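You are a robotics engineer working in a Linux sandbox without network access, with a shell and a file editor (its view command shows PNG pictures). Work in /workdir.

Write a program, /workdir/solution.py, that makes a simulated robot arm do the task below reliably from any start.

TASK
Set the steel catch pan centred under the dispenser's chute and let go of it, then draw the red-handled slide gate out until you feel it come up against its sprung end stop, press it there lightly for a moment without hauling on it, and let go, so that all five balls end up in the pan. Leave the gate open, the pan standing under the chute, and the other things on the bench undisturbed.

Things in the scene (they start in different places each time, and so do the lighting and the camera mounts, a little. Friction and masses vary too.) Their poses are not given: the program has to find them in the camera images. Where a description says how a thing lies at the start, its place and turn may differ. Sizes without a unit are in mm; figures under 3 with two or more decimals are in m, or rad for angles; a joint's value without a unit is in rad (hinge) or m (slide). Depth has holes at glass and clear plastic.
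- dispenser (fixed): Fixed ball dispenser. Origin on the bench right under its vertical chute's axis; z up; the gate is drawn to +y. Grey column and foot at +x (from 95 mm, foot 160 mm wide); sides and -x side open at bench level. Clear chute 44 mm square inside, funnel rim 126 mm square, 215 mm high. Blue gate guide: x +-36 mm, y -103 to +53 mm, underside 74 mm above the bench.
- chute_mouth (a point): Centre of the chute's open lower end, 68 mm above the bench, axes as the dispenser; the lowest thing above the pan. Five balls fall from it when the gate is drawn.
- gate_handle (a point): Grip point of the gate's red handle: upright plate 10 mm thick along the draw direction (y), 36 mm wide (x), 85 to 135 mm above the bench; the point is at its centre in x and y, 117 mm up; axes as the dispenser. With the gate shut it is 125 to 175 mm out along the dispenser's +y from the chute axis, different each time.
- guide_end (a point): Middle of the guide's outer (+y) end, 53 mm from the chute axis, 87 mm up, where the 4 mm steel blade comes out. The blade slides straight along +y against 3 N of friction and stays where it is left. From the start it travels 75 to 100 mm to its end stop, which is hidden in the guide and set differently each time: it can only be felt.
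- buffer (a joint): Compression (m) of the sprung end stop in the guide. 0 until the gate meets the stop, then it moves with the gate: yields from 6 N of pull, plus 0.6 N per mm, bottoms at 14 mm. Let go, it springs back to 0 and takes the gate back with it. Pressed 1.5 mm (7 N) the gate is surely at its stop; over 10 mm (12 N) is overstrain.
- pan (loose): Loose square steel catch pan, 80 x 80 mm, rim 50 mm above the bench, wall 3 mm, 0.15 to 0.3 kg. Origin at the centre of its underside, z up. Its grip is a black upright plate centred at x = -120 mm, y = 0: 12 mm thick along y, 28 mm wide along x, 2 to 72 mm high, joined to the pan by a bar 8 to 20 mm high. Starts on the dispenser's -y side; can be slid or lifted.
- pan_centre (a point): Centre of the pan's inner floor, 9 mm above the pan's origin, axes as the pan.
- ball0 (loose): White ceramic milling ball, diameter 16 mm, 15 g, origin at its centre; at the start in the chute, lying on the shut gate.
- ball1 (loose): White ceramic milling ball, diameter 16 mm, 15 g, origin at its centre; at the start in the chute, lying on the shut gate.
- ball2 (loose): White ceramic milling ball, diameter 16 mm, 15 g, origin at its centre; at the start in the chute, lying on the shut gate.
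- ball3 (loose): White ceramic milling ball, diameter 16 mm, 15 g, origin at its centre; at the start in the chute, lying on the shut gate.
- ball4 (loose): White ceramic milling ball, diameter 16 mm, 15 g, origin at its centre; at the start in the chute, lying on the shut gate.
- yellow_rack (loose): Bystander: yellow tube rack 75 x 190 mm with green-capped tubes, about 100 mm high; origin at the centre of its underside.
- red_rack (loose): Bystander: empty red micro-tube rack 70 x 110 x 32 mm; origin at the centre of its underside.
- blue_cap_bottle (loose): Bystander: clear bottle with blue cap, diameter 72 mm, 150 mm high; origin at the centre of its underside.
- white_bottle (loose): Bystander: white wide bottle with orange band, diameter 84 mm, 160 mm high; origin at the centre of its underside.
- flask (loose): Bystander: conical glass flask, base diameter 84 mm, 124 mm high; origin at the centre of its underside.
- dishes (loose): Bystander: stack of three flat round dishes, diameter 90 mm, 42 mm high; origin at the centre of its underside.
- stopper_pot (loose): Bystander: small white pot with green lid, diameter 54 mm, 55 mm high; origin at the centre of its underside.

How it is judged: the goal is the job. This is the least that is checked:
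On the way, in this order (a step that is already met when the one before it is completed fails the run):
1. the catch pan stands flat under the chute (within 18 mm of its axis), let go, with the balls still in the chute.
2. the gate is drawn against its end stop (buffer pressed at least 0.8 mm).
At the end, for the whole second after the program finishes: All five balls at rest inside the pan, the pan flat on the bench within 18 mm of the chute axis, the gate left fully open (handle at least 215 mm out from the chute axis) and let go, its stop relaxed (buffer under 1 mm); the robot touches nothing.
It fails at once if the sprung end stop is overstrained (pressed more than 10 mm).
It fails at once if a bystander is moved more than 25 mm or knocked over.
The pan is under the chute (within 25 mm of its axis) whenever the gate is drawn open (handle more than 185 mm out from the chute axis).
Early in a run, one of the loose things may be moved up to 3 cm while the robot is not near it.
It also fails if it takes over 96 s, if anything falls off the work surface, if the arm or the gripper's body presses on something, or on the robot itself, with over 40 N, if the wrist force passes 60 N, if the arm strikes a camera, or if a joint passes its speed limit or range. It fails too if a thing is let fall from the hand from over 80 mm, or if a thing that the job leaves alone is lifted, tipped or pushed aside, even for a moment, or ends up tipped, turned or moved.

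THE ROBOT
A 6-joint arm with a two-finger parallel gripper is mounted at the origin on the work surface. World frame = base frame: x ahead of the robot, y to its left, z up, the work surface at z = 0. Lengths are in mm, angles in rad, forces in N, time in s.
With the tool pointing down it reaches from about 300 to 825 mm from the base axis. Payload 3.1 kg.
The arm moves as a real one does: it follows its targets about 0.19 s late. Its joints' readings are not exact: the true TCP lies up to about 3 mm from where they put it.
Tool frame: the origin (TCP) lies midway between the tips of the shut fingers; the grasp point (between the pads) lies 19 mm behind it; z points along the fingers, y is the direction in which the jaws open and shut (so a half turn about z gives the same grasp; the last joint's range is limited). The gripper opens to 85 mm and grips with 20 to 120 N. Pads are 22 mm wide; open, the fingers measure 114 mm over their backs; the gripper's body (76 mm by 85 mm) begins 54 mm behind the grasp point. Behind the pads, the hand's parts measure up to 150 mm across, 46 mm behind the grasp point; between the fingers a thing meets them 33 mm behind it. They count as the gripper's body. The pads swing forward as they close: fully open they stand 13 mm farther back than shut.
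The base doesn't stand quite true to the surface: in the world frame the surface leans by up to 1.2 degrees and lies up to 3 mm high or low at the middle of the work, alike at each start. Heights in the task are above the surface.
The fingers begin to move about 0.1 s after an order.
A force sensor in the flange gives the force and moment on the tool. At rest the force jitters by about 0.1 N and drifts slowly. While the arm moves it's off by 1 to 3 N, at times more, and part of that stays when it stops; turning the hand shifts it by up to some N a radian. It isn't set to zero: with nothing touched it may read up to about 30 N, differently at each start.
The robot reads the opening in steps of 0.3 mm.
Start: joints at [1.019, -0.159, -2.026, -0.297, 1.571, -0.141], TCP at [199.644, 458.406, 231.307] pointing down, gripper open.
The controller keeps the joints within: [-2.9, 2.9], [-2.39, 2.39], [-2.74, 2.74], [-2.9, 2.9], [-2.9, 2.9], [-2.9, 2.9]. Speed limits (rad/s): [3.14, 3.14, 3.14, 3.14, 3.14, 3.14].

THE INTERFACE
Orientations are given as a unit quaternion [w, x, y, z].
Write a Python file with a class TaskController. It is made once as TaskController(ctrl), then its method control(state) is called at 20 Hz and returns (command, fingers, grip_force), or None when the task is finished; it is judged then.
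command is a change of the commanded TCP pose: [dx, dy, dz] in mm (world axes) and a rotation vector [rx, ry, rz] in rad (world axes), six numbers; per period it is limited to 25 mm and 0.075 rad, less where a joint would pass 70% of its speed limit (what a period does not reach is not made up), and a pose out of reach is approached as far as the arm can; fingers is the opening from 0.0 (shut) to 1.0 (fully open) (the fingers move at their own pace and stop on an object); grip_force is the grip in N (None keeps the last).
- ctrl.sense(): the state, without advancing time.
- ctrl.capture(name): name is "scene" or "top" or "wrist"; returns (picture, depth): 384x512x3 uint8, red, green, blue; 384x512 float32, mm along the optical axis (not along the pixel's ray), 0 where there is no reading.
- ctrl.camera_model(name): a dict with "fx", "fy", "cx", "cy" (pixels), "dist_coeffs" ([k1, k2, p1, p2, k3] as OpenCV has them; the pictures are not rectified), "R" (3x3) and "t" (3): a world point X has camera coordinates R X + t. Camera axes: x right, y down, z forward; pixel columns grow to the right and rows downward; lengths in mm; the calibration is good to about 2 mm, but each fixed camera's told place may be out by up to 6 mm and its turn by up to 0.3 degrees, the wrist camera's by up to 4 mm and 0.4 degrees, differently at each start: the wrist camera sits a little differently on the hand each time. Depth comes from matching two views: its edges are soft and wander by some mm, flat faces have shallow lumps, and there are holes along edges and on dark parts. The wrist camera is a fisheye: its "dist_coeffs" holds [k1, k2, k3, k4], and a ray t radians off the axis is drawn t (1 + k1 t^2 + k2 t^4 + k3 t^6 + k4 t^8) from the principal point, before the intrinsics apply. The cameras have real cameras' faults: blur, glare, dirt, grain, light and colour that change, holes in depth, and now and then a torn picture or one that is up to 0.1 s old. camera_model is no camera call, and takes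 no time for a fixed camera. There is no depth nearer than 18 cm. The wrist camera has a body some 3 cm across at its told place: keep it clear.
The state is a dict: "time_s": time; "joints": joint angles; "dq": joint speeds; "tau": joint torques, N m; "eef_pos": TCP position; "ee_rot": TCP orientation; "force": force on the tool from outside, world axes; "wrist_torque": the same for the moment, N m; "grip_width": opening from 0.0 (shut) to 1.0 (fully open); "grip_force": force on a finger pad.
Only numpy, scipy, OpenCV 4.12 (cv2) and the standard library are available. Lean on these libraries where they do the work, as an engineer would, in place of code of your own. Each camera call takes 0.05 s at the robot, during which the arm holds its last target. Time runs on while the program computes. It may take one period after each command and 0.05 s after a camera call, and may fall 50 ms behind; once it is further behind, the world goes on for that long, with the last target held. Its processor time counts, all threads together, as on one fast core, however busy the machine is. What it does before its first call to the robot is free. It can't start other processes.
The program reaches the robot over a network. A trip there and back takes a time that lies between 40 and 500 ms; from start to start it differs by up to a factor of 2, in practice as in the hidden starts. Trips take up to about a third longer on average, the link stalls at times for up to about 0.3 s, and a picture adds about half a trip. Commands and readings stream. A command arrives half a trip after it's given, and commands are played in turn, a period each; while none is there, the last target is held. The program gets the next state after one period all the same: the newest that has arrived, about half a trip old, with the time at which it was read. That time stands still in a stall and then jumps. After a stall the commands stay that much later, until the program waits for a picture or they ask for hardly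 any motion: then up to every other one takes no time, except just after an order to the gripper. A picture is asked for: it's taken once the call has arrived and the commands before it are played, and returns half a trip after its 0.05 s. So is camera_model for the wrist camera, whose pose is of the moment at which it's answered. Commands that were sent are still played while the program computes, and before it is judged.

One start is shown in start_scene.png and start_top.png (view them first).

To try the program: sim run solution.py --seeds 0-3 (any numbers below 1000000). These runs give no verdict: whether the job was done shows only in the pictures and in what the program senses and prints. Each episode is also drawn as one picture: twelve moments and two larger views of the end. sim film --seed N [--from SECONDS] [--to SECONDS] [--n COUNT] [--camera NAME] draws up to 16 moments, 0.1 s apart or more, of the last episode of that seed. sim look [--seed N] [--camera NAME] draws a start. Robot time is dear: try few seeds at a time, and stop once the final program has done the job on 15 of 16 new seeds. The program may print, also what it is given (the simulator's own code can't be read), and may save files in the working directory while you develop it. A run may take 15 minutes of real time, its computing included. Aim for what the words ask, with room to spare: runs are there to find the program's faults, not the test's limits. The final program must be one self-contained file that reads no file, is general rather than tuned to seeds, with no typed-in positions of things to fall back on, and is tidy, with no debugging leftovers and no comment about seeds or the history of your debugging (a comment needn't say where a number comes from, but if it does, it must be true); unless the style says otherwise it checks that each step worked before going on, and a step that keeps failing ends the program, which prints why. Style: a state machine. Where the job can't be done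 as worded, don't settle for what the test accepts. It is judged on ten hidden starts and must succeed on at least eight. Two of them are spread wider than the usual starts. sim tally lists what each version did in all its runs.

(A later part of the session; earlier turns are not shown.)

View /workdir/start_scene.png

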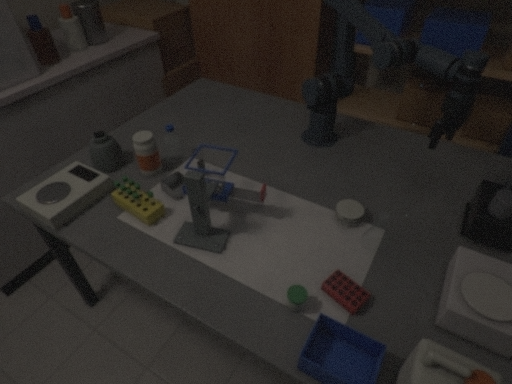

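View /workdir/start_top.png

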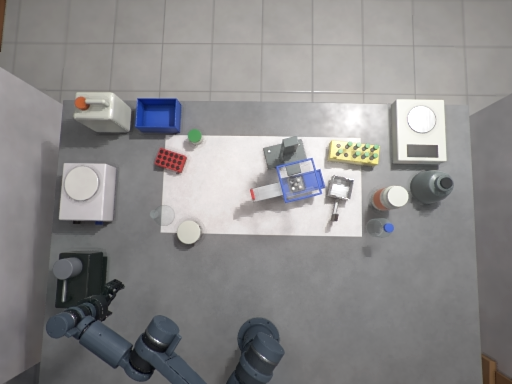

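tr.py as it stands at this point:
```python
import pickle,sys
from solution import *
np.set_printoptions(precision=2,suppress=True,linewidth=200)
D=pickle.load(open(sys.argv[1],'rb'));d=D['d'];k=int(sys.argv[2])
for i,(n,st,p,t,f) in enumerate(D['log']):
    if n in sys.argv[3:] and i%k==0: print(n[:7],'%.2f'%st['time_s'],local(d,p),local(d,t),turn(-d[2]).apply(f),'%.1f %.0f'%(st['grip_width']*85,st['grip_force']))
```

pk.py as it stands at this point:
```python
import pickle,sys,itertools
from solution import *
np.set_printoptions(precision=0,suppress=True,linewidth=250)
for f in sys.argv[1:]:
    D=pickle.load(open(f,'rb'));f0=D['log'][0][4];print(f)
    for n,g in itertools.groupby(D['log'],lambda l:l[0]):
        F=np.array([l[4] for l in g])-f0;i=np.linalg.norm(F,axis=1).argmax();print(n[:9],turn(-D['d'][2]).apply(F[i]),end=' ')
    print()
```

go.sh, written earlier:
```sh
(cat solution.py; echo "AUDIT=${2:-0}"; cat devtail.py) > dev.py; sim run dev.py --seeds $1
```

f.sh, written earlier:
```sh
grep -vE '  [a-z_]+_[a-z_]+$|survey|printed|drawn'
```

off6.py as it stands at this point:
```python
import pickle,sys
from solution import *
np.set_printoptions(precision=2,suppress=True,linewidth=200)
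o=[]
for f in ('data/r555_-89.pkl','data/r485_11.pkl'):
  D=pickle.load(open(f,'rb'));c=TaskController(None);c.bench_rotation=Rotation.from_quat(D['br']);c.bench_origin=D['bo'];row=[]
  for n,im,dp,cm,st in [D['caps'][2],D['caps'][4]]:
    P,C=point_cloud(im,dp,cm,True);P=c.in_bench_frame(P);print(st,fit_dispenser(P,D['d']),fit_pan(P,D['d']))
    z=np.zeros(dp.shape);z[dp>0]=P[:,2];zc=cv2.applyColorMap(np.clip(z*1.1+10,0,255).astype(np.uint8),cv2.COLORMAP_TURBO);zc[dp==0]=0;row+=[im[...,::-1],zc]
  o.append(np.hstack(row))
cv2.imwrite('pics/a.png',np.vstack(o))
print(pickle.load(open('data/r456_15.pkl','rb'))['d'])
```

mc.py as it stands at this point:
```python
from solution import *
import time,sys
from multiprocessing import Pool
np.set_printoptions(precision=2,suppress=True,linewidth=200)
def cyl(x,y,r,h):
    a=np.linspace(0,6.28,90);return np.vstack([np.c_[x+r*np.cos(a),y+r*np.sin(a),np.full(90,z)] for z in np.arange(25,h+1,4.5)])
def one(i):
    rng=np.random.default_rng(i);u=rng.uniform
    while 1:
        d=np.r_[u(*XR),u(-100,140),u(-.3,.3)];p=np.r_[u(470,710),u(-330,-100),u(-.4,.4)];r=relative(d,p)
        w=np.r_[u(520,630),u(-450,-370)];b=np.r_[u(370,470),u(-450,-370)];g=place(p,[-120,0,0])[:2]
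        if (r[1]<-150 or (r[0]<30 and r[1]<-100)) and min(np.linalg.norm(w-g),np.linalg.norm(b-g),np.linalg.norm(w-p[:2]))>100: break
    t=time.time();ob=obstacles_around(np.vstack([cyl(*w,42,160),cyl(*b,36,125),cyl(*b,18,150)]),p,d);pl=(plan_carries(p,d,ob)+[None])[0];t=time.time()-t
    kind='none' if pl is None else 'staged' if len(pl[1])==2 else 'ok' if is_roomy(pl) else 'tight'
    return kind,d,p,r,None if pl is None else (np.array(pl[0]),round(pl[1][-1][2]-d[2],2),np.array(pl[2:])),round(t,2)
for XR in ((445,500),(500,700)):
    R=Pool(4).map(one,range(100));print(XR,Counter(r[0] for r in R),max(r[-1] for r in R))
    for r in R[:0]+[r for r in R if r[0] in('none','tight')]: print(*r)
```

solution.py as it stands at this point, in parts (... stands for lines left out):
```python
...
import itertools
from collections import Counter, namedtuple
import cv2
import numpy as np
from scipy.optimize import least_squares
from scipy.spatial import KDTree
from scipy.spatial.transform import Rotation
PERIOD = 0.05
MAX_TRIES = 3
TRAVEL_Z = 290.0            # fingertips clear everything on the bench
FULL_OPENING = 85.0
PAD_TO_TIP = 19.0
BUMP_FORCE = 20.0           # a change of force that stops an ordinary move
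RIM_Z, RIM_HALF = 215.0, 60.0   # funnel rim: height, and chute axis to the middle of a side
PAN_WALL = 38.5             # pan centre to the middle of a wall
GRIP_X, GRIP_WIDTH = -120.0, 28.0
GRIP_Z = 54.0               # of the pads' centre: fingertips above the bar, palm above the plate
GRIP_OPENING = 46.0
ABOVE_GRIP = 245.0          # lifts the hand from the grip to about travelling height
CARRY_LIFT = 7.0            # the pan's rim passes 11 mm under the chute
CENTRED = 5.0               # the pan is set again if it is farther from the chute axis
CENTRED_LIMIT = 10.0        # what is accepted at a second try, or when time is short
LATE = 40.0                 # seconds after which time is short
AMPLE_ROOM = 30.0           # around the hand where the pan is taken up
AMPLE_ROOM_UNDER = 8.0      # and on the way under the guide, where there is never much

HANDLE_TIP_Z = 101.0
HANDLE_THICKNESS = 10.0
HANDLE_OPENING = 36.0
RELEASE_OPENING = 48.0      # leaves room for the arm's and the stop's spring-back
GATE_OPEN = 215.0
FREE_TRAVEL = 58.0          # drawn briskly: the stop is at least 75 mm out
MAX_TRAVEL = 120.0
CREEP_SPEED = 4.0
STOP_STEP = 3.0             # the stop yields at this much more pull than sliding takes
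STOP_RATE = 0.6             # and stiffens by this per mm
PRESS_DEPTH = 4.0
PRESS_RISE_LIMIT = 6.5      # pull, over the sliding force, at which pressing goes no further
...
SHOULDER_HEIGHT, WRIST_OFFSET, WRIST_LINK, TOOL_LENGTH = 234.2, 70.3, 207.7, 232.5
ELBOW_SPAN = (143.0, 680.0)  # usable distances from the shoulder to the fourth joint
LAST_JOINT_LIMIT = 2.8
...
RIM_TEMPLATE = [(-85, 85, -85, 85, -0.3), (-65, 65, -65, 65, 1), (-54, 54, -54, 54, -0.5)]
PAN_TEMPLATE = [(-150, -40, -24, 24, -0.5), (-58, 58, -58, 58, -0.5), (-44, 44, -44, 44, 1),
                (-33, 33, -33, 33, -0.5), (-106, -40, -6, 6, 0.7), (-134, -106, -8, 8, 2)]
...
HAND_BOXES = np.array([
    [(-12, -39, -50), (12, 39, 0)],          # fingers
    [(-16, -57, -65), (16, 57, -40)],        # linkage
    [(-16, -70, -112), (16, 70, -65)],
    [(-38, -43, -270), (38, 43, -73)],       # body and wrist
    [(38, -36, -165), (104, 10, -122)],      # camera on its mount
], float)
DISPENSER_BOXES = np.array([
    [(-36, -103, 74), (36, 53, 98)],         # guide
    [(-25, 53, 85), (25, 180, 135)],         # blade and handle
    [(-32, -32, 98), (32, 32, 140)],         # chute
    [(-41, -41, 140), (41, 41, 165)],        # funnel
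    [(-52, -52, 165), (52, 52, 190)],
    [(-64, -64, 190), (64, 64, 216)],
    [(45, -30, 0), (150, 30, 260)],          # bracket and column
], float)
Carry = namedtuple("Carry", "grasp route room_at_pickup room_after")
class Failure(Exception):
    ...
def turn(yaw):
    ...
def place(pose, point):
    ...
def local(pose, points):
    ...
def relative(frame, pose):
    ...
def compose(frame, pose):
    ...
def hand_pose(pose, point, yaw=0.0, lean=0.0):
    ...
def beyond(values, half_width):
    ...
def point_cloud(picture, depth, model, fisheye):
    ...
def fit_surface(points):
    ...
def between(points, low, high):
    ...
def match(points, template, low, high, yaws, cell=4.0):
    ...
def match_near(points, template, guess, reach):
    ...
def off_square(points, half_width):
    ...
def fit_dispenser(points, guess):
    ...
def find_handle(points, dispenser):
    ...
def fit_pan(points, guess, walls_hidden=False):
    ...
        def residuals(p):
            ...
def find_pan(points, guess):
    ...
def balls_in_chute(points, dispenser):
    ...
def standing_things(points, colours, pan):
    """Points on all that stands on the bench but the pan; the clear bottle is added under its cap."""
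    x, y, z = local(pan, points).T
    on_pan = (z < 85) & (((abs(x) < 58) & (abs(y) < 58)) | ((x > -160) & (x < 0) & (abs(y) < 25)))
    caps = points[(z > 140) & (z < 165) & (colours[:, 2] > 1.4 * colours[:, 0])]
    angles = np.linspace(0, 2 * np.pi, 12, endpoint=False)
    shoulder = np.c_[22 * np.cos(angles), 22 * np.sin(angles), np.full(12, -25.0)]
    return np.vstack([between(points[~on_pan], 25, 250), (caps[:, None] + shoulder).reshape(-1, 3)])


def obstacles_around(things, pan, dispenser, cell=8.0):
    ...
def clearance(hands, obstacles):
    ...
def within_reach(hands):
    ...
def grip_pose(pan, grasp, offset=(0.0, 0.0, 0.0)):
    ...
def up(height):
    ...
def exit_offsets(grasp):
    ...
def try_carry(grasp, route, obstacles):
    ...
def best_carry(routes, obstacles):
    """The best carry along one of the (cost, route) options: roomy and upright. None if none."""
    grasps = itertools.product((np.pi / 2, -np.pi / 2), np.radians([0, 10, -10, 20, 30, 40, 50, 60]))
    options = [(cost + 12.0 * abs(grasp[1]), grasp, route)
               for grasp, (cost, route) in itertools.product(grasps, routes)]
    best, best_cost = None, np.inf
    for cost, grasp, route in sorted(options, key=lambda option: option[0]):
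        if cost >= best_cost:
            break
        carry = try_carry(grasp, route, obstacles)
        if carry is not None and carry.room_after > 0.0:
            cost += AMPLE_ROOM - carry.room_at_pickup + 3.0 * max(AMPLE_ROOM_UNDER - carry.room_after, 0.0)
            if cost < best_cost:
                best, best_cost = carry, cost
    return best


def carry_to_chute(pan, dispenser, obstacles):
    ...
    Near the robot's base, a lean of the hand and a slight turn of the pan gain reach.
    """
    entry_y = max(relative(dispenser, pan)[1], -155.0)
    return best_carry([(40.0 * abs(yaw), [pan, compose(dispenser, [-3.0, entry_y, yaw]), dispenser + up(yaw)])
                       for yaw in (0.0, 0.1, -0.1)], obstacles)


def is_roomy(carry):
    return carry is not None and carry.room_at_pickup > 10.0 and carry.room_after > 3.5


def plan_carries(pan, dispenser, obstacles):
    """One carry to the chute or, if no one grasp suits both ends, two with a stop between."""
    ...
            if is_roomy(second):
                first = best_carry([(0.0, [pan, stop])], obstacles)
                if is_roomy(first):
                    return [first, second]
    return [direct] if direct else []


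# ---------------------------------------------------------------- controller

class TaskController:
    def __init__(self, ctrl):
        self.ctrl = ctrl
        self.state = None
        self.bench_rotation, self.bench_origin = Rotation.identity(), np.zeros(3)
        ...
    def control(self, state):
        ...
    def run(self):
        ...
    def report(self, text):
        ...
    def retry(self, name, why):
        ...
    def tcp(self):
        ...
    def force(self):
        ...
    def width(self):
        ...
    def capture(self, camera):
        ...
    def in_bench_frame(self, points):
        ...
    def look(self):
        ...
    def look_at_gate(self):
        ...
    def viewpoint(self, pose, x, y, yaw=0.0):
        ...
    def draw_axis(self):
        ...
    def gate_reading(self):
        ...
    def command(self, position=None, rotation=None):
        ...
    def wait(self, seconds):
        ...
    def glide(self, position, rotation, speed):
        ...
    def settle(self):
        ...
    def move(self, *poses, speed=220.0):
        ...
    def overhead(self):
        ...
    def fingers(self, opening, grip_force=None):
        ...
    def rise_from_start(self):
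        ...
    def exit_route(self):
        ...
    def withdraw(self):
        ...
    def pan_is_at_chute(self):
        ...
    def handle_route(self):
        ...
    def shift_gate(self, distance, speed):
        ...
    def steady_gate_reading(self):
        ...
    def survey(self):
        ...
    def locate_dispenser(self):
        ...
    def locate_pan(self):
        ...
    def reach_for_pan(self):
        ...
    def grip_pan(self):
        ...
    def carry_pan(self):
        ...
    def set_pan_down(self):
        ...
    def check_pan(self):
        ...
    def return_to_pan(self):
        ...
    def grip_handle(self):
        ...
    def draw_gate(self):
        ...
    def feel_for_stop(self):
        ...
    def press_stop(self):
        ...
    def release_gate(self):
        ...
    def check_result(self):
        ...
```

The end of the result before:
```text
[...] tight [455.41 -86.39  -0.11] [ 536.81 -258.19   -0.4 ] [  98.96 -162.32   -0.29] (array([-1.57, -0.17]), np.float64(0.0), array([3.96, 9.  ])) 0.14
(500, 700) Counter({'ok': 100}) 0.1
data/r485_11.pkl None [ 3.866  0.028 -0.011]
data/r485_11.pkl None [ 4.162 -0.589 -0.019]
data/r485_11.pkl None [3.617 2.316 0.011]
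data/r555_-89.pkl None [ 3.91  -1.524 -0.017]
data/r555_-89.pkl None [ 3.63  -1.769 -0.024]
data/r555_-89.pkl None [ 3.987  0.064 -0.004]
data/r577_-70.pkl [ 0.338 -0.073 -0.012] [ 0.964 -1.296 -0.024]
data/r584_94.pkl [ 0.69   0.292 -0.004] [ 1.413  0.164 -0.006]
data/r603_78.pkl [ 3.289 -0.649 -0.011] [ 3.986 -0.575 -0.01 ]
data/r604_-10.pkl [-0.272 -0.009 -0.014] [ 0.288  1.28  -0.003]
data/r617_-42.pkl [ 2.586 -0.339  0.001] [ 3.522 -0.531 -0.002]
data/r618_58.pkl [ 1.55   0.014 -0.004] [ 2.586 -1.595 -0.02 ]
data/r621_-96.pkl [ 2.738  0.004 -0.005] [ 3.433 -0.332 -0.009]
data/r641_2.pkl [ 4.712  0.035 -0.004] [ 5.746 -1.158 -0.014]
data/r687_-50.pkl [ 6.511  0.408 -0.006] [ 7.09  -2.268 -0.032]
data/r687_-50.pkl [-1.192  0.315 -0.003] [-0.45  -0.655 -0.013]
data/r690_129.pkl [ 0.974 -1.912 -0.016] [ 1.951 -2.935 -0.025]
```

```bash
cd /workdir; sed -i 's/^CENTRED = 5.0/CENTRED = 6.0/' solution.py; sh go.sh 102,245,250,253 | sh f.sh
```

```text
seed 102: ran (72.5 s, 0.43 s of it while the program computed)
  peaks (forces smoothed over 0.04 s; joint_speed as a share of its limit): {'wrist_N': 11.2, 'joint_speed': 0.52}
      6.9 s  hand leaning 0 degrees, with 30 and 30 mm of room
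       disp [ 4.6318e+02  9.3800e+01 -1.2000e-01] pan [ 5.0767e+02 -1.4354e+02  2.9000e-01] rel [  71.46 -230.66    0.41] handle 160.3 grasp [-1.57  0.  ]
     26.2 s  hand leaning 60 degrees, with 30 and 14 mm of room
       disp [ 4.6318e+02  9.3800e+01 -1.2000e-01] pan [ 4.969e+02 -8.556e+01 -1.100e-01] rel [  54.1 -174.3    0. ] handle 160.3 grasp [1.57 1.05]
     46.1 s  the pan stands 5.6 mm from the chute axis
     64.1 s  stop 75 mm out, pressed 4.4 mm with 5.9 N more than sliding took
     70.5 s  the handle stands 235 mm out, 75 mm from shut
     70.5 s  done
    /workdir/data/r463_93.pkl
seed 245: ran (54.43 s, 0.27 s of it while the program computed)
  peaks (forces smoothed over 0.04 s; joint_speed as a share of its limit): {'wrist_N': 10.91, 'joint_speed': 0.47}
      6.7 s  hand leaning 0 degrees, with 30 and 9 mm of room
       disp [ 5.8982e+02 -1.8350e+01 -2.3000e-01] pan [ 5.6330e+02 -1.6695e+02  2.3000e-01] rel [   8.68 -150.69    0.46] handle 142.4 grasp [1.57 0.  ]
     24.7 s  the pan stands 4.0 mm from the chute axis
     46.5 s  stop 92 mm out, pressed 4.3 mm with 5.1 N more than sliding took
     52.6 s  the handle stands 236 mm out, 94 mm from shut
     52.6 s  done
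    /workdir/data/r589_-18.pkl
seed 250: ran (13.21 s, 0.68 s of it while the program computed)
  peaks (forces smoothed over 0.04 s; joint_speed as a share of its limit): {'wrist_N': 1.99, 'joint_speed': 0.27}
      7.4 s  no grasp on the pan has the room and the reach
      9.1 s  no grasp on the pan has the room and the reach
     11.1 s  giving up in locate_pan: no grasp on the pan has the room and the reach
    /workdir/data/r456_15.pkl
seed 253: ran (56.43 s, 0.43 s of it while the program computed)
  peaks (forces smoothed over 0.04 s; joint_speed as a share of its limit): {'wrist_N': 12.36, 'joint_speed': 0.5}
      6.7 s  hand leaning 30 degrees, with 30 and 9 mm of room
       disp [4.592e+02 1.281e+02 1.200e-01] pan [ 6.2531e+02 -1.2269e+02  1.2000e-01] rel [ 134.65 -268.99   -0.  ] handle 146.5 grasp [1.57 0.52]
     26.2 s  the pan stands 4.4 mm from the chute axis
     48.4 s  stop 94 mm out, pressed 4.4 mm with 5.3 N more than sliding took
     54.5 s  the handle stands 242 mm out, 95 mm from shut
     54.5 s  done
    /workdir/data/r459_128.pkl
4 run
```

```bash
cd /workdir; cat > off9.py <<'E'
import pickle,sys,solution
from solution import *
np.set_printoptions(precision=2,suppress=True,linewidth=200)
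D=pickle.load(open('data/r456_15.pkl','rb'));c=TaskController(None);c.bench_rotation=Rotation.from_quat(D['br']);c.bench_origin=D['bo'];d=D['d']
n,im,dp,cm,_=D['caps'][0];P,C=point_cloud(im,dp,cm,False);P=c.in_bench_frame(P)
s,p=match(between(P,14,80),PAN_TEMPLATE,np.array([300.,-500]),np.array([850.,400]),np.radians(np.arange(-75,76,3)));T=standing_things(P,C,p)
n,im,dp,cm,_=D['caps'][2];P,C=point_cloud(im,dp,cm,True);P=c.in_bench_frame(P);p=find_pan(P,p);print(p,relative(d,p))
ob=obstacles_around(np.vstack([T,standing_things(P,C,p)]),p,d)
for x, y in ((50.0, -175.0), (0.0, -160.0), (90.0, -200.0), (0.0, -220.0)):
    st=compose(d,[x,y,0]);a=carry_to_chute(st,d,ob);b=best_carry([(0,[p,st])],ob);print(st,a and (a[0],a[2:]),b and (b[0],b[2:]))
for g in itertools.product((np.pi / 2, -np.pi / 2), np.radians([0, 10, -10, 20,-20,-30])):
    h=grip_pose(np.array([p]*3),g,[up(0),up(50),up(100)]);print(np.round(g,2),within_reach(h),clearance(h,ob))
img=np.zeros((900,900,3),np.uint8)
for q in ob[np.argsort(ob[:,2])]: cv2.circle(img,(int(300-q[1]),int(900-q[0])),3,cv2.applyColorMap(np.uint8([[min(q[2],255)]]),cv2.COLORMAP_TURBO)[0,0].tolist(),-1)
for k in (0,-120): q=place(p,[k,0,0]);cv2.circle(img,(int(300-q[1]),int(900-q[0])),8,(255,255,255),2)
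cv2.imwrite('pics/a.png',img)
E
python3 off9.py; ls -t pics | head -5; sim film --seed 102 --from 28 --to 45 --n 12 --camera scene
```

View /workdir/pics/a.png

```text
[ 571.6  -326.55    0.09] [ 167.92 -319.39    0.25]
[ 478.28 -165.17   -0.16] ((1.5707963267948966, np.float64(0.8726646259971648)), (np.float64(30.0), np.float64(14.000000000000028))) None
[ 431.32 -142.37   -0.16] ((1.5707963267948966, np.float64(0.8726646259971648)), (np.float64(30.0), np.float64(14.000000000000028))) None
[ 513.77 -196.24   -0.16] ((1.5707963267948966, np.float64(0.6981317007977318)), (np.float64(30.0), np.float64(5.236668498195513))) ((-1.5707963267948966, np.float64(0.3490658503988659)), (np.float64(2.796896593406219), np.float64(5.1775452480097)))
[ 421.73 -201.6    -0.16] ((1.5707963267948966, np.float64(0.8726646259971648)), (np.float64(30.0), np.float64(14.000000000000028))) None
[1.57 0.  ] True 0.0
[1.57 0.17] True 0.0
[ 1.57 -0.17] True 0.0
[1.57 0.35] True 0.0
[ 1.57 -0.35] True 3.1900792071584547
[ 1.57 -0.52] True 13.157289373934592
[-1.57  0.  ] True 0.0
[-1.57  0.17] True 0.0
[-1.57 -0.17] True 0.0
[-1.57  0.35] True 3.1900792071584547
[-1.57 -0.35] True 0.0
[-1.57 -0.52] True 0.0
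a.png
film_33_253.png
film_33_250.png
film_33_245.png
film_33_102.png
picture: /workdir/pics/part_2_102.png
```

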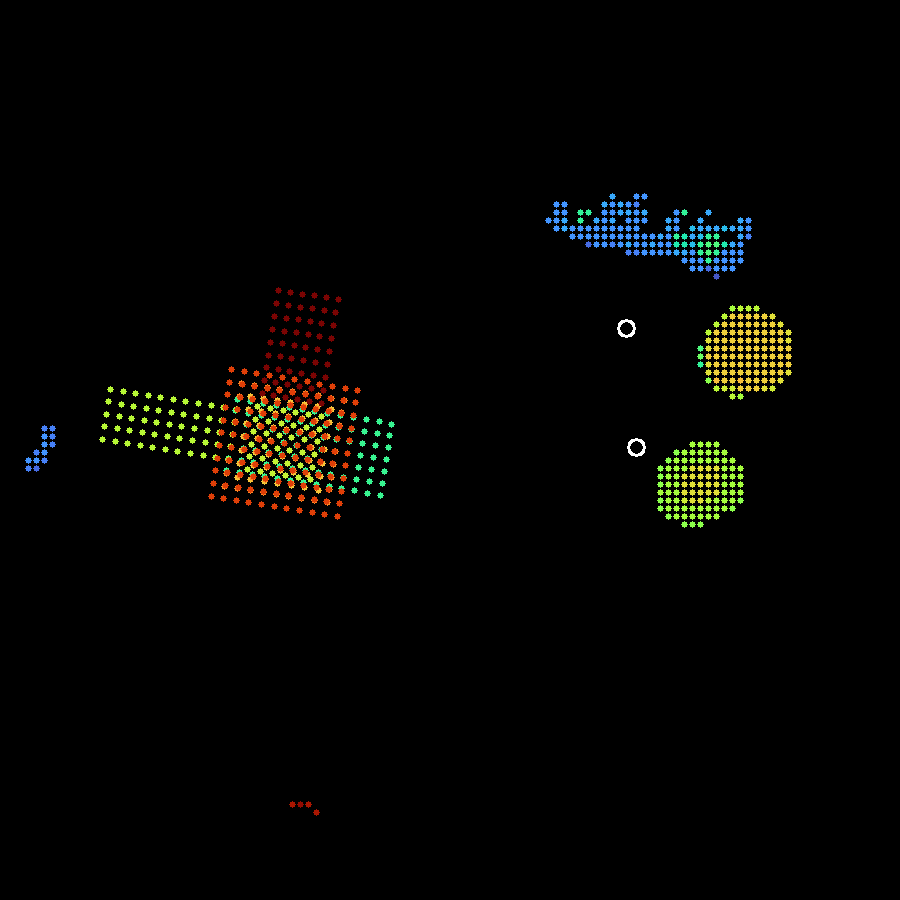

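```bash
cd /workdir; python3 - <<'E'
s=open('solution.py').read()
def rep(a,b):
    global s
    assert s.count(a)==1,a
    s=s.replace(a,b)
def span(a,b,new):
    global s
    i=s.index(a); j=s.index(b,i)
    s=s[:i]+new+s[j:]
rep("np.radians([0, 10, -10, 20, 30, 40, 50, 60])","np.radians(np.arange(-30, 61, 10))")
rep("22 * np.cos(angles), 22 * np.sin(angles)","19 * np.cos(angles), 19 * np.sin(angles)")
span('def is_roomy','# ---------------------------------------------------------------- controller','''def spare_room(carries):
    """By how much a plan's tightest spot exceeds what the errors of measurement call for."""
    return min((min(c.room_at_pickup - 10.0, c.room_after - 3.5) for c in carries), default=-np.inf)


def plan_carries(pan, dispenser, obstacles):
    """One carry to the chute or, if no one grasp suits both ends, two with a stop between."""
    direct = carry_to_chute(pan, dispenser, obstacles)
    plan = [direct] if direct else []
    x, y, _ = relative(dispenser, pan)
    for stop in ((50.0, -175.0), (0.0, -160.0), (90.0, -200.0), (0.0, -220.0), (x, min(y + 80.0, -175.0))):
        if spare_room(plan) > 0.0:
            break
        stop = compose(dispenser, [*stop, 0.0])
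        second = carry_to_chute(stop, dispenser, obstacles)
        first = second and best_carry([(0.0, [pan, stop])], obstacles)
        if first:
            plan = max(plan, [first, second], key=spare_room)
    return plan


''')
open('solution.py','w').write(s)
E
sed -i 's/is_roomy(pl)/spare_room([pl])>0/; s/np.linalg.norm(w-p\[:2\]))>100/np.linalg.norm(w-p[:2])-25)>72/' mc.py; OMP_NUM_THREADS=1 python3 mc.py; sh go.sh 250 | sh f.sh
```

View /workdir/pics/part_2_102.png

```text
(445, 500) Counter({'ok': 87, 'staged': 12, 'tight': 1}) 0.51
tight [455.41 -86.39  -0.11] [ 536.81 -258.19   -0.4 ] [  98.96 -162.32   -0.29] (array([-1.57, -0.17]), np.float64(0.0), array([3.96, 9.  ])) 0.33
(500, 700) Counter({'ok': 100}) 0.18
seed 250: ran (75.35 s, 0.43 s of it while the program computed)
  peaks (forces smoothed over 0.04 s; joint_speed as a share of its limit): {'wrist_N': 17.63, 'joint_speed': 0.51}
      7.4 s  hand leaning 20 degrees, with 3 and 5 mm of room
       disp [ 4.569e+02  1.557e+01 -1.600e-01] pan [ 5.7160e+02 -3.2655e+02  9.0000e-02] rel [ 1.6792e+02 -3.1939e+02  2.5000e-01] handle 165.5 grasp [-1.57  0.35]
     27.5 s  hand leaning 40 degrees, with 30 and 5 mm of room
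       disp [ 4.569e+02  1.557e+01 -1.600e-01] pan [ 5.1737e+02 -1.9558e+02 -1.5000e-01] rel [ 9.3450e+01 -1.9877e+02  1.0000e-02] handle 165.5 grasp [1.57 0.7 ]
     47.4 s  the pan stands 5.5 mm from the chute axis
     66.9 s  stop 79 mm out, pressed 4.3 mm with 5.0 N more than sliding took
     73.3 s  the handle stands 245 mm out, 80 mm from shut
     73.3 s  done
    /workdir/data/r456_15.pkl
1 run
```

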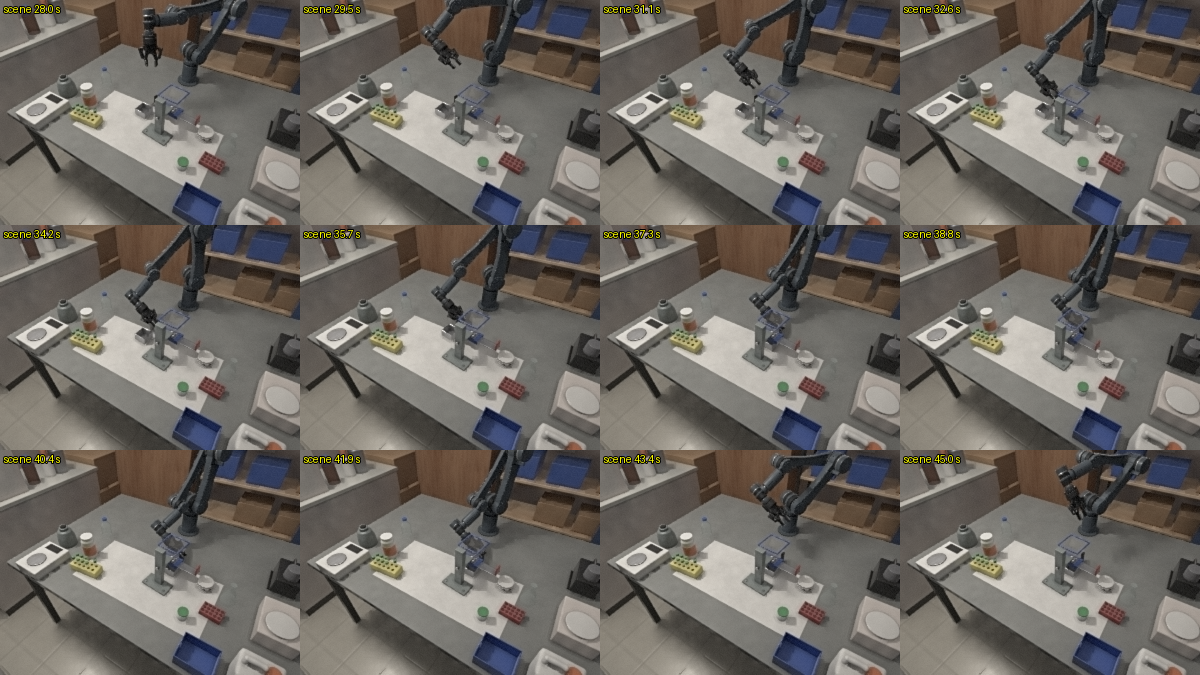

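```bash
cd /workdir; sim film --seed 250 --from 0 --to 75 --n 2 --camera top; python3 tr.py data/r456_15.pkl 4 reach_for_pan grip_pan carry_pan | sed -n '24,50p'; python3 pk.py data/r456_15.pkl data/r463_93.pkl;  sim film --seed 250 --from 13 --to 18 --n 6 --camera scene; ls -t pics | head -2
```

```text
picture: /workdir/pics/part_3_250.png
reach_f 13.57 [  53.19 -355.27   71.87] [  53.17 -355.09   38.55] [-0.73 11.62 -7.27] 46.0 0
reach_f 13.77 [  52.81 -355.19   53.85] [  53.17 -355.09   36.15] [-0.53 11.02 -7.73] 46.0 0
reach_f 13.98 [  51.75 -354.84   40.53] [  53.17 -355.09   36.15] [-1.04 11.1  -7.61] 46.0 0
reach_f 14.18 [  51.58 -354.07   35.8 ] [  53.17 -355.09   36.15] [-0.58 11.24 -7.8 ] 46.0 0
grip_pa 14.38 [  52.7  -354.64   36.19] [  53.17 -355.09   36.15] [-1.17 11.47 -7.87] 46.0 0
grip_pa 14.57 [  53.07 -354.84   36.4 ] [  53.17 -355.09   36.15] [-1.25 11.26 -8.  ] 46.0 0
grip_pa 14.78 [  52.47 -355.92   36.77] [  53.17 -355.09   36.15] [-2.79 11.31 -7.38] 30.3 1
grip_pa 14.98 [  52.85 -356.22   36.89] [  53.17 -355.09   36.15] [-2.   11.39 -6.75] 27.0 59
carry_p 15.18 [  52.86 -356.23   36.89] [  53.17 -355.09   36.81] [-2.23 11.32 -6.66] 27.0 59
carry_p 15.34 [  52.86 -356.23   36.89] [  53.17 -355.09   40.73] [-2.04 11.46 -6.59] 27.0 59
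carry_p 15.58 [  52.86 -356.23   36.89] [  53.17 -355.09   43.15] [-2.   11.52 -6.78] 27.0 59
carry_p 15.64 [  52.83 -356.22   36.85] [  53.17 -355.09   43.15] [-2.25 11.73 -5.75] 27.0 59
carry_p 15.96 [  53.57 -355.08   41.55] [  52.6  -354.07   43.15] [-0.93 11.29 -9.77] 27.0 59
carry_p 16.18 [  54.03 -355.22   43.68] [  48.16 -346.13   43.15] [-0.9  11.56 -9.76] 27.0 59
carry_p 16.37 [  53.93 -354.97   44.34] [  39.75 -331.11   43.15] [-0.21 11.18 -9.29] 27.0 59
carry_p 16.58 [  49.95 -348.03   43.56] [  28.29 -310.64   43.15] [-0.75 11.47 -9.25] 27.0 59
carry_p 16.77 [  42.91 -335.83   43.58] [  15.02 -286.93   43.15] [ -0.42  10.97 -10.1 ] 27.0 59
carry_p 16.97 [  33.13 -318.15   43.8 ] [   1.38 -262.55   43.15] [ -0.05  10.88 -10.13] 27.0 59
carry_p 17.17 [  20.77 -295.71   43.99] [ -11.16 -240.16   43.15] [-0.06 11.36 -9.34] 27.0 59
carry_p 17.38 [   6.49 -269.84   44.16] [ -21.23 -222.16   43.15] [  0.51  11.34 -10.13] 27.0 59
carry_p 17.57 [  -5.03 -249.23   44.28] [ -27.75 -210.52   43.15] [ 0.38 10.92 -9.34] 27.0 59
carry_p 17.77 [ -16.48 -228.76   44.38] [ -30.   -206.5    43.15] [ -0.47  11.09 -10.11] 27.0 59
carry_p 17.98 [ -24.68 -213.86   44.13] [ -30.   -206.5    43.15] [ 0.59 11.57 -9.3 ] 27.0 59
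carry_p 18.18 [ -28.11 -205.28   43.74] [ -30.   -206.5    43.15] [  0.22  11.05 -10.37] 27.0 59
carry_p 18.38 [ -29.26 -204.83   43.54] [ -30.   -206.5    43.15] [  0.28  11.49 -10.56] 27.0 59
carry_p 18.58 [ -29.45 -204.83   43.46] [ -30.   -206.5    43.15] [  0.6   11.53 -10.5 ] 27.0 59
reach_f 28.14 [  12.08 -214.89  290.35] [  11.54 -214.68  289.93] [-3.95  9.19 -6.85] 46.0 0
data/r456_15.pkl
survey [-0.  0. -2.] locate_di [-2.  4.  1.] locate_pa [-2.  6. -0.] reach_for [ 3.  7. -2.] grip_pan [ 2.  7. -0.] carry_pan [ 4.  8. -4.] set_pan_d [-5.  8. 10.] locate_pa [ 3.  7. -1.] reach_for [-1.  5. -0.] grip_pan [-2.  1.  2.] carry_pan [ 1. -1. -5.] set_pan_d [-10.  -4.  12.] check_pan [ 0. -2. -4.] grip_hand [-1.  5. -1.] draw_gate [-6.  1.  2.] feel_for_ [-1. -2.  3.] press_sto [-2. -4.  4.] release_g [-2. -4.  4.] check_res [-1.  5. -0.] 
data/r463_93.pkl
survey [ 1.  0. -1.] locate_di [-0.  1. -1.] locate_pa [-0.  2.  0.] reach_for [1. 0. 2.] grip_pan [-0. -1.  3.] carry_pan [ 1. -0.  3.] set_pan_d [-5.  1. 10.] locate_pa [1. 1. 0.] reach_for [-0.  0. -2.] grip_pan [ 0. -1. -1.] carry_pan [-0.  0. -3.] set_pan_d [-6. -1. 10.] check_pan [-1. -1. -0.] grip_hand [ 1. -6.  0.] draw_gate [-5. -2.  3.] feel_for_ [ 4. -6. -1.] press_sto [ 2. -9.  2.] release_g [ 2. -9.  2.] check_res [ 1.  2. -1.] 
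picture: /workdir/pics/part_4_250.png
part_4_250.png
part_3_250.png
```

View /workdir/pics/part_3_250.png

View /workdir/pics/part_4_250.png

```bash
cd /workdir; sed -n '/def survey/,$p' solution.py; awk 'length>110' solution.py
```

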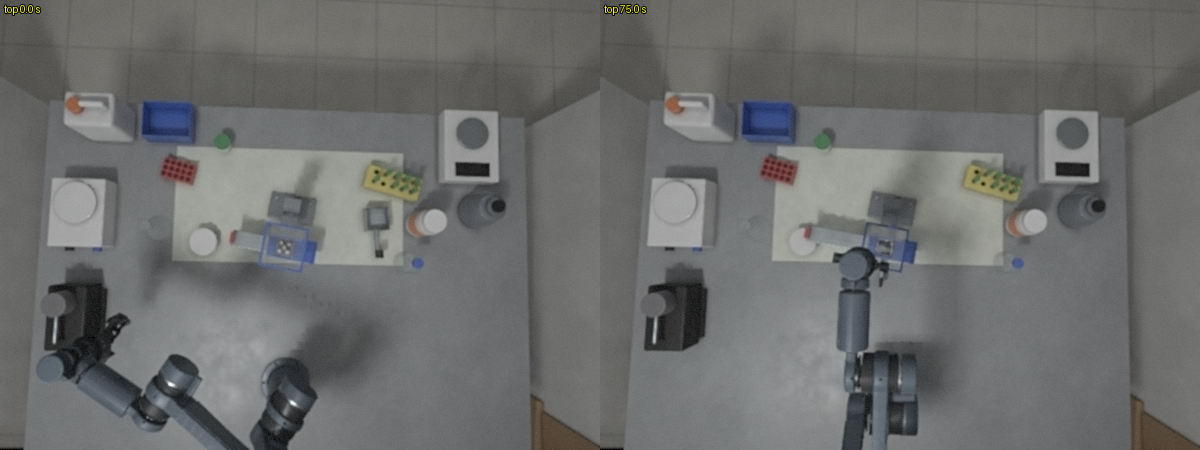

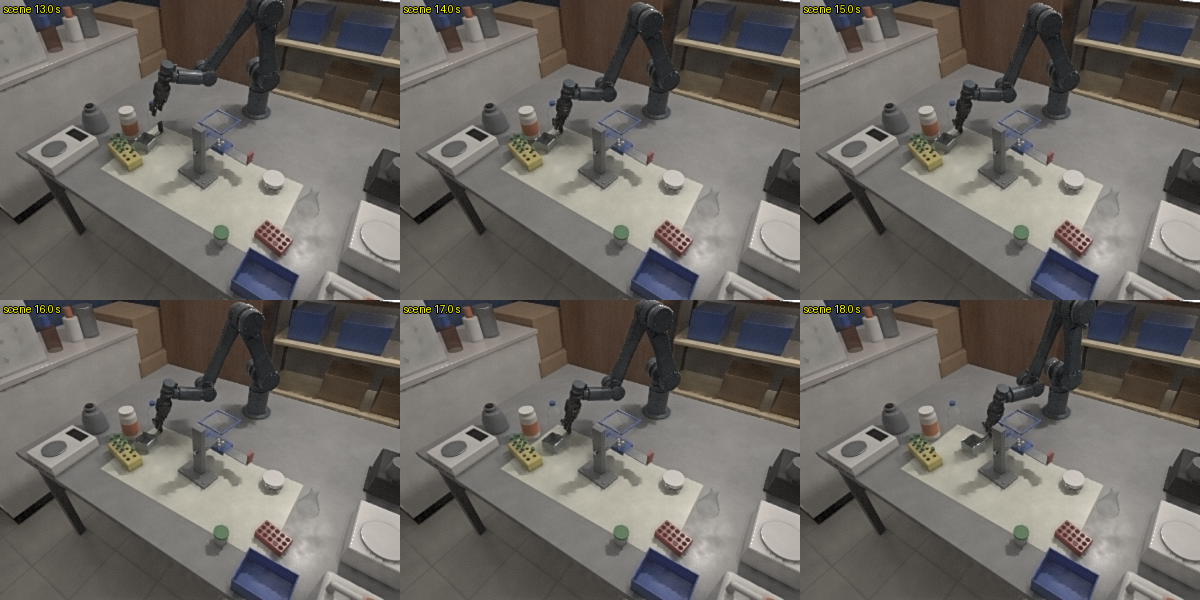

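```text
    def survey(self):
        """Find the bench, the dispenser and the pan roughly, from the top camera."""
        points, colours = self.capture("top")
        surface = fit_surface(points)
        if surface is None:
            return self.retry("survey", "the top camera does not see the bench")
        self.bench_rotation = Rotation.from_rotvec([surface[1], -surface[0], 0.0])
        self.bench_origin = np.array([0.0, 0.0, surface[2]])
        points = self.in_bench_frame(points)
        low, high = np.array([300.0, -500.0]), np.array([850.0, 400.0])
        score, self.dispenser = match(between(points, 175, 235), RIM_TEMPLATE, low, high,
                                      np.radians(np.arange(-45, 45, 3)))
        if score < 0.15:
            return self.retry("survey", "the top camera does not find the dispenser")
        pan_side = points[local(self.dispenser, points)[:, 1] < 0]
        score, self.pan = match(between(pan_side, 14, 80), PAN_TEMPLATE, low, high,
                                np.radians(np.arange(-75, 76, 3)))
        if score < 0.25:
            return self.retry("survey", "the top camera does not find the pan")
        self.things = standing_things(points, colours, self.pan)
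        yield from self.rise_from_start()
        return "locate_dispenser"

    def locate_dispenser(self):
        _, dispenser, handle = yield from self.look_at_gate()
        if handle is None:
            return self.retry("locate_dispenser", "the funnel rim and the handle are not seen")
        # The handle lies on the dispenser's y axis, which helps to fix the turn.
        self.dispenser = dispenser - [0.0, 0.0, 0.5 * np.arctan2(*handle)]
        self.handle = np.hypot(*handle)
        return "locate_pan"

    def locate_pan(self):
        yield from self.move(self.viewpoint(self.pan, -78.0, -15.0))
        points, colours = self.look()
        pan = find_pan(points, self.pan)
        if pan is None:
            return self.retry("locate_pan", "the pan is not seen")
        self.pan = pan
        if not self.pan_was_carried:
            things = np.vstack([self.things, standing_things(points, colours, pan)])
            self.carries = plan_carries(pan, self.dispenser, obstacles_around(things, pan, self.dispenser))
        if not self.carries:
            return self.retry("locate_pan", "no grasp on the pan has the room and the reach")
        carry = self.carries[0]
        self.grasp, self.route = carry.grasp, [pan] + carry.route[1:]
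        self.report(f"hand leaning {np.degrees(self.grasp[1]):.0f} degrees, with "
                    f"{carry.room_at_pickup:.0f} and {carry.room_after:.0f} mm of room")
        return "reach_for_pan"

    def reach_for_pan(self):
        """Come down to the grip, looking once more on the way in case the pan has been moved."""
        self.opening = GRIP_OPENING
        at_grip = grip_pose(self.pan, self.grasp)
        yield from self.move(*[grip_pose(self.pan, self.grasp, up(h)) for h in (ABOVE_GRIP, 105.0)])
        seen = find_pan(self.look()[0], self.pan)
        why = "the pan has moved"
        allowed = 14.0 if self.failures[why] else 9.0   # a difference that repeats is calibration
        if seen is not None and np.linalg.norm(grip_pose(seen, self.grasp)[0] - at_grip[0]) > allowed:
            yield from self.move(self.overhead())
            return self.retry("locate_pan", why)
        yield from self.move(at_grip, speed=70.0)
        return "grip_pan"

    def grip_pan(self):
        yield from self.fingers(0.0, 60.0)
        if abs(self.width() - GRIP_WIDTH) < 4.0:
            return "carry_pan"
        yield from self.fingers(GRIP_OPENING)
        if self.pan_is_at_chute():
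            yield from self.withdraw()
            return self.retry("check_pan", "the fingers missed the pan's grip")
        yield from self.move(self.overhead(), speed=120.0)
        return self.retry("locate_pan", "the fingers missed the pan's grip")

    def carry_pan(self):
        lifted = [grip_pose(pose, self.grasp, up(CARRY_LIFT)) for pose in self.route]
        yield from self.glide(*lifted[0], 15.0)
        yield from self.move(*lifted, speed=90.0)
        if abs(self.width() - GRIP_WIDTH) > 4.0:
            raise Failure("the pan slipped out of the fingers")
        self.pan, self.carries, self.pan_was_carried = self.route[-1], self.carries[1:], True
        return "set_pan_down"

    def set_pan_down(self):
        """Lower until the bench takes the pan, let go and withdraw."""
        carrying = self.force()[2]
        for lift in np.arange(CARRY_LIFT, -5.0, -CREEP_SPEED * PERIOD):
            yield self.command(*grip_pose(self.pan, self.grasp, up(lift)))
            if self.force()[2] - carrying > 5.0:
                yield self.command(np.r_[self.target[0][:2], self.tcp()[0][2]])
                break
        yield from self.fingers(GRIP_OPENING)
        if self.width() < GRIP_WIDTH + 8.0:
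            raise Failure("the fingers did not let go of the pan")
        yield from self.withdraw()
        return "locate_pan" if self.carries else "check_pan"

    def check_pan(self):
        """Measure the pan against the funnel rim in one picture, so that camera errors cancel."""
        side = np.sign(self.grasp[0])
        yield from self.move(self.viewpoint(self.dispenser, -120.0 + 15.0 * side, -55.0 * side, self.grasp[0]))
        points, _ = self.look()
        dispenser = fit_dispenser(points, self.dispenser)
        pan = None if dispenser is None else fit_pan(points, self.pan, walls_hidden=True)
        if pan is None:
            return self.retry("check_pan", "the pan is not seen under the chute")
        correction = dispenser[:2] - pan[:2]
        miss = np.linalg.norm(correction)
        self.report(f"the pan stands {miss:.1f} mm from the chute axis")
        why = "the pan is off centre"
        if miss < (CENTRED_LIMIT if self.failures[why] or self.state["time_s"] > LATE else CENTRED):
            return "grip_handle"
        if miss > CENTRED_LIMIT:        # too far for calibration: it is not where it was left
            self.pan = pan
        self.route = [self.pan, self.pan + np.r_[correction, 0.0]]
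        return self.retry("return_to_pan", why)

    def return_to_pan(self):
        aside, back, above = self.exit_route()
        yield from self.move(above, back)
        yield from self.move(aside, grip_pose(self.pan, self.grasp), speed=60.0)
        return "grip_pan"

    def grip_handle(self):
        self.opening = HANDLE_OPENING
        route = self.handle_route()
        yield from self.move(*route[:2])
        yield from self.move(*route[2:], speed=60.0)
        self.drawn_from = self.tcp()[0], self.target[0]
        yield from self.fingers(0.0, 20.0)
        if abs(self.width() - HANDLE_THICKNESS) < 4.0:
            return "draw_gate"
        yield from self.fingers(HANDLE_OPENING)
        yield from self.move(*route[::-1], speed=120.0)
        _, dispenser, handle = yield from self.look_at_gate()
        if handle is not None:
            self.dispenser, self.handle = dispenser, handle[1]
        return self.retry("grip_handle", "the fingers missed the handle")

    def draw_gate(self):
        """Draw the gate over the part of its travel where the stop cannot be."""
        yield from self.shift_gate(FREE_TRAVEL, 20.0)
        travel, _ = yield from self.steady_gate_reading()
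        if travel < FREE_TRAVEL - 10.0 or abs(self.width() - HANDLE_THICKNESS) > 4.0:
            raise Failure("the gate does not follow the hand")
        return "feel_for_stop"

    def feel_for_stop(self):
        """Creep on until the pull steps up over what sliding took in the last few mm."""
        readings = {}
        while (self.target[0] - self.drawn_from[1]) @ self.draw_axis() < MAX_TRAVEL:
            yield self.command(self.target[0] + CREEP_SPEED * PERIOD * self.draw_axis())
            readings[self.state["time_s"]] = self.gate_reading()
            travel, pull = np.array(list(readings.values())).T
            sliding = pull[(travel > travel[-1] - 12.0) & (travel < travel[-1] - 1.0)]
            if len(sliding) >= 5 and np.median(pull[-3:]) - np.median(sliding) > 0.8 * STOP_STEP:
                self.sliding_pull = np.median(sliding)
                # The hand stalls at the stop while the pull builds up.
                self.stop_travel = travel[pull < self.sliding_pull + 0.5 * STOP_STEP][-1]
                return "press_stop"
        raise Failure("no end stop was felt")

    def press_stop(self):
        """Press a few mm into the stop, in steps because the arm gives, and hold a moment."""
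        for steps_left in (3, 2, 1, 0):
            travel, pull = yield from self.steady_gate_reading()
            depth, rise = travel - self.stop_travel, pull - self.sliding_pull
            if depth > PRESS_DEPTH - 0.7 or rise > PRESS_RISE_LIMIT or not steps_left:
                break
            yield from self.shift_gate(min(1.3 * (PRESS_DEPTH - depth), 4.0), 8.0)
        self.report(f"stop {self.stop_travel:.0f} mm out, pressed {depth:.1f} mm "
                    f"with {rise:.1f} N more than sliding took")
        if rise < 0.6 * (STOP_STEP + STOP_RATE * depth):
            return self.retry("feel_for_stop", "what was felt does not spring like the stop")
        if depth < 1.5:
            raise Failure("the gate is stuck on something that does not yield")
        yield from self.wait(0.5)
        return "release_gate"

    def release_gate(self):
        """Open slowly, so that the stop brings the gate back against the finger without a fling."""
        for opening in np.arange(HANDLE_THICKNESS - 2.0, 30.0, 15.0 * PERIOD):
            self.opening = opening
            yield self.command()
        yield from self.fingers(RELEASE_OPENING)
        if self.width() < RELEASE_OPENING - 5.0:
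            raise Failure("the fingers did not let go of the handle")
        yield from self.move(self.overhead(), speed=150.0)
        return "check_result"

    def check_result(self):
        points, dispenser, handle = yield from self.look_at_gate()
        if handle is None:
            return self.retry("check_result", "the open gate is not seen")
        self.report(f"the handle stands {handle[1]:.0f} mm out, "
                    f"{handle[1] - self.handle:.0f} mm from shut")
        if handle[1] < GATE_OPEN:
            raise Failure("the gate is not fully open")
        if balls_in_chute(points, dispenser):
            return self.retry("check_result", "a ball is still in the chute")
        return "done"
        yield from self.move(self.viewpoint(self.dispenser, -120.0 + 15.0 * side, -55.0 * side, self.grasp[0]))
```

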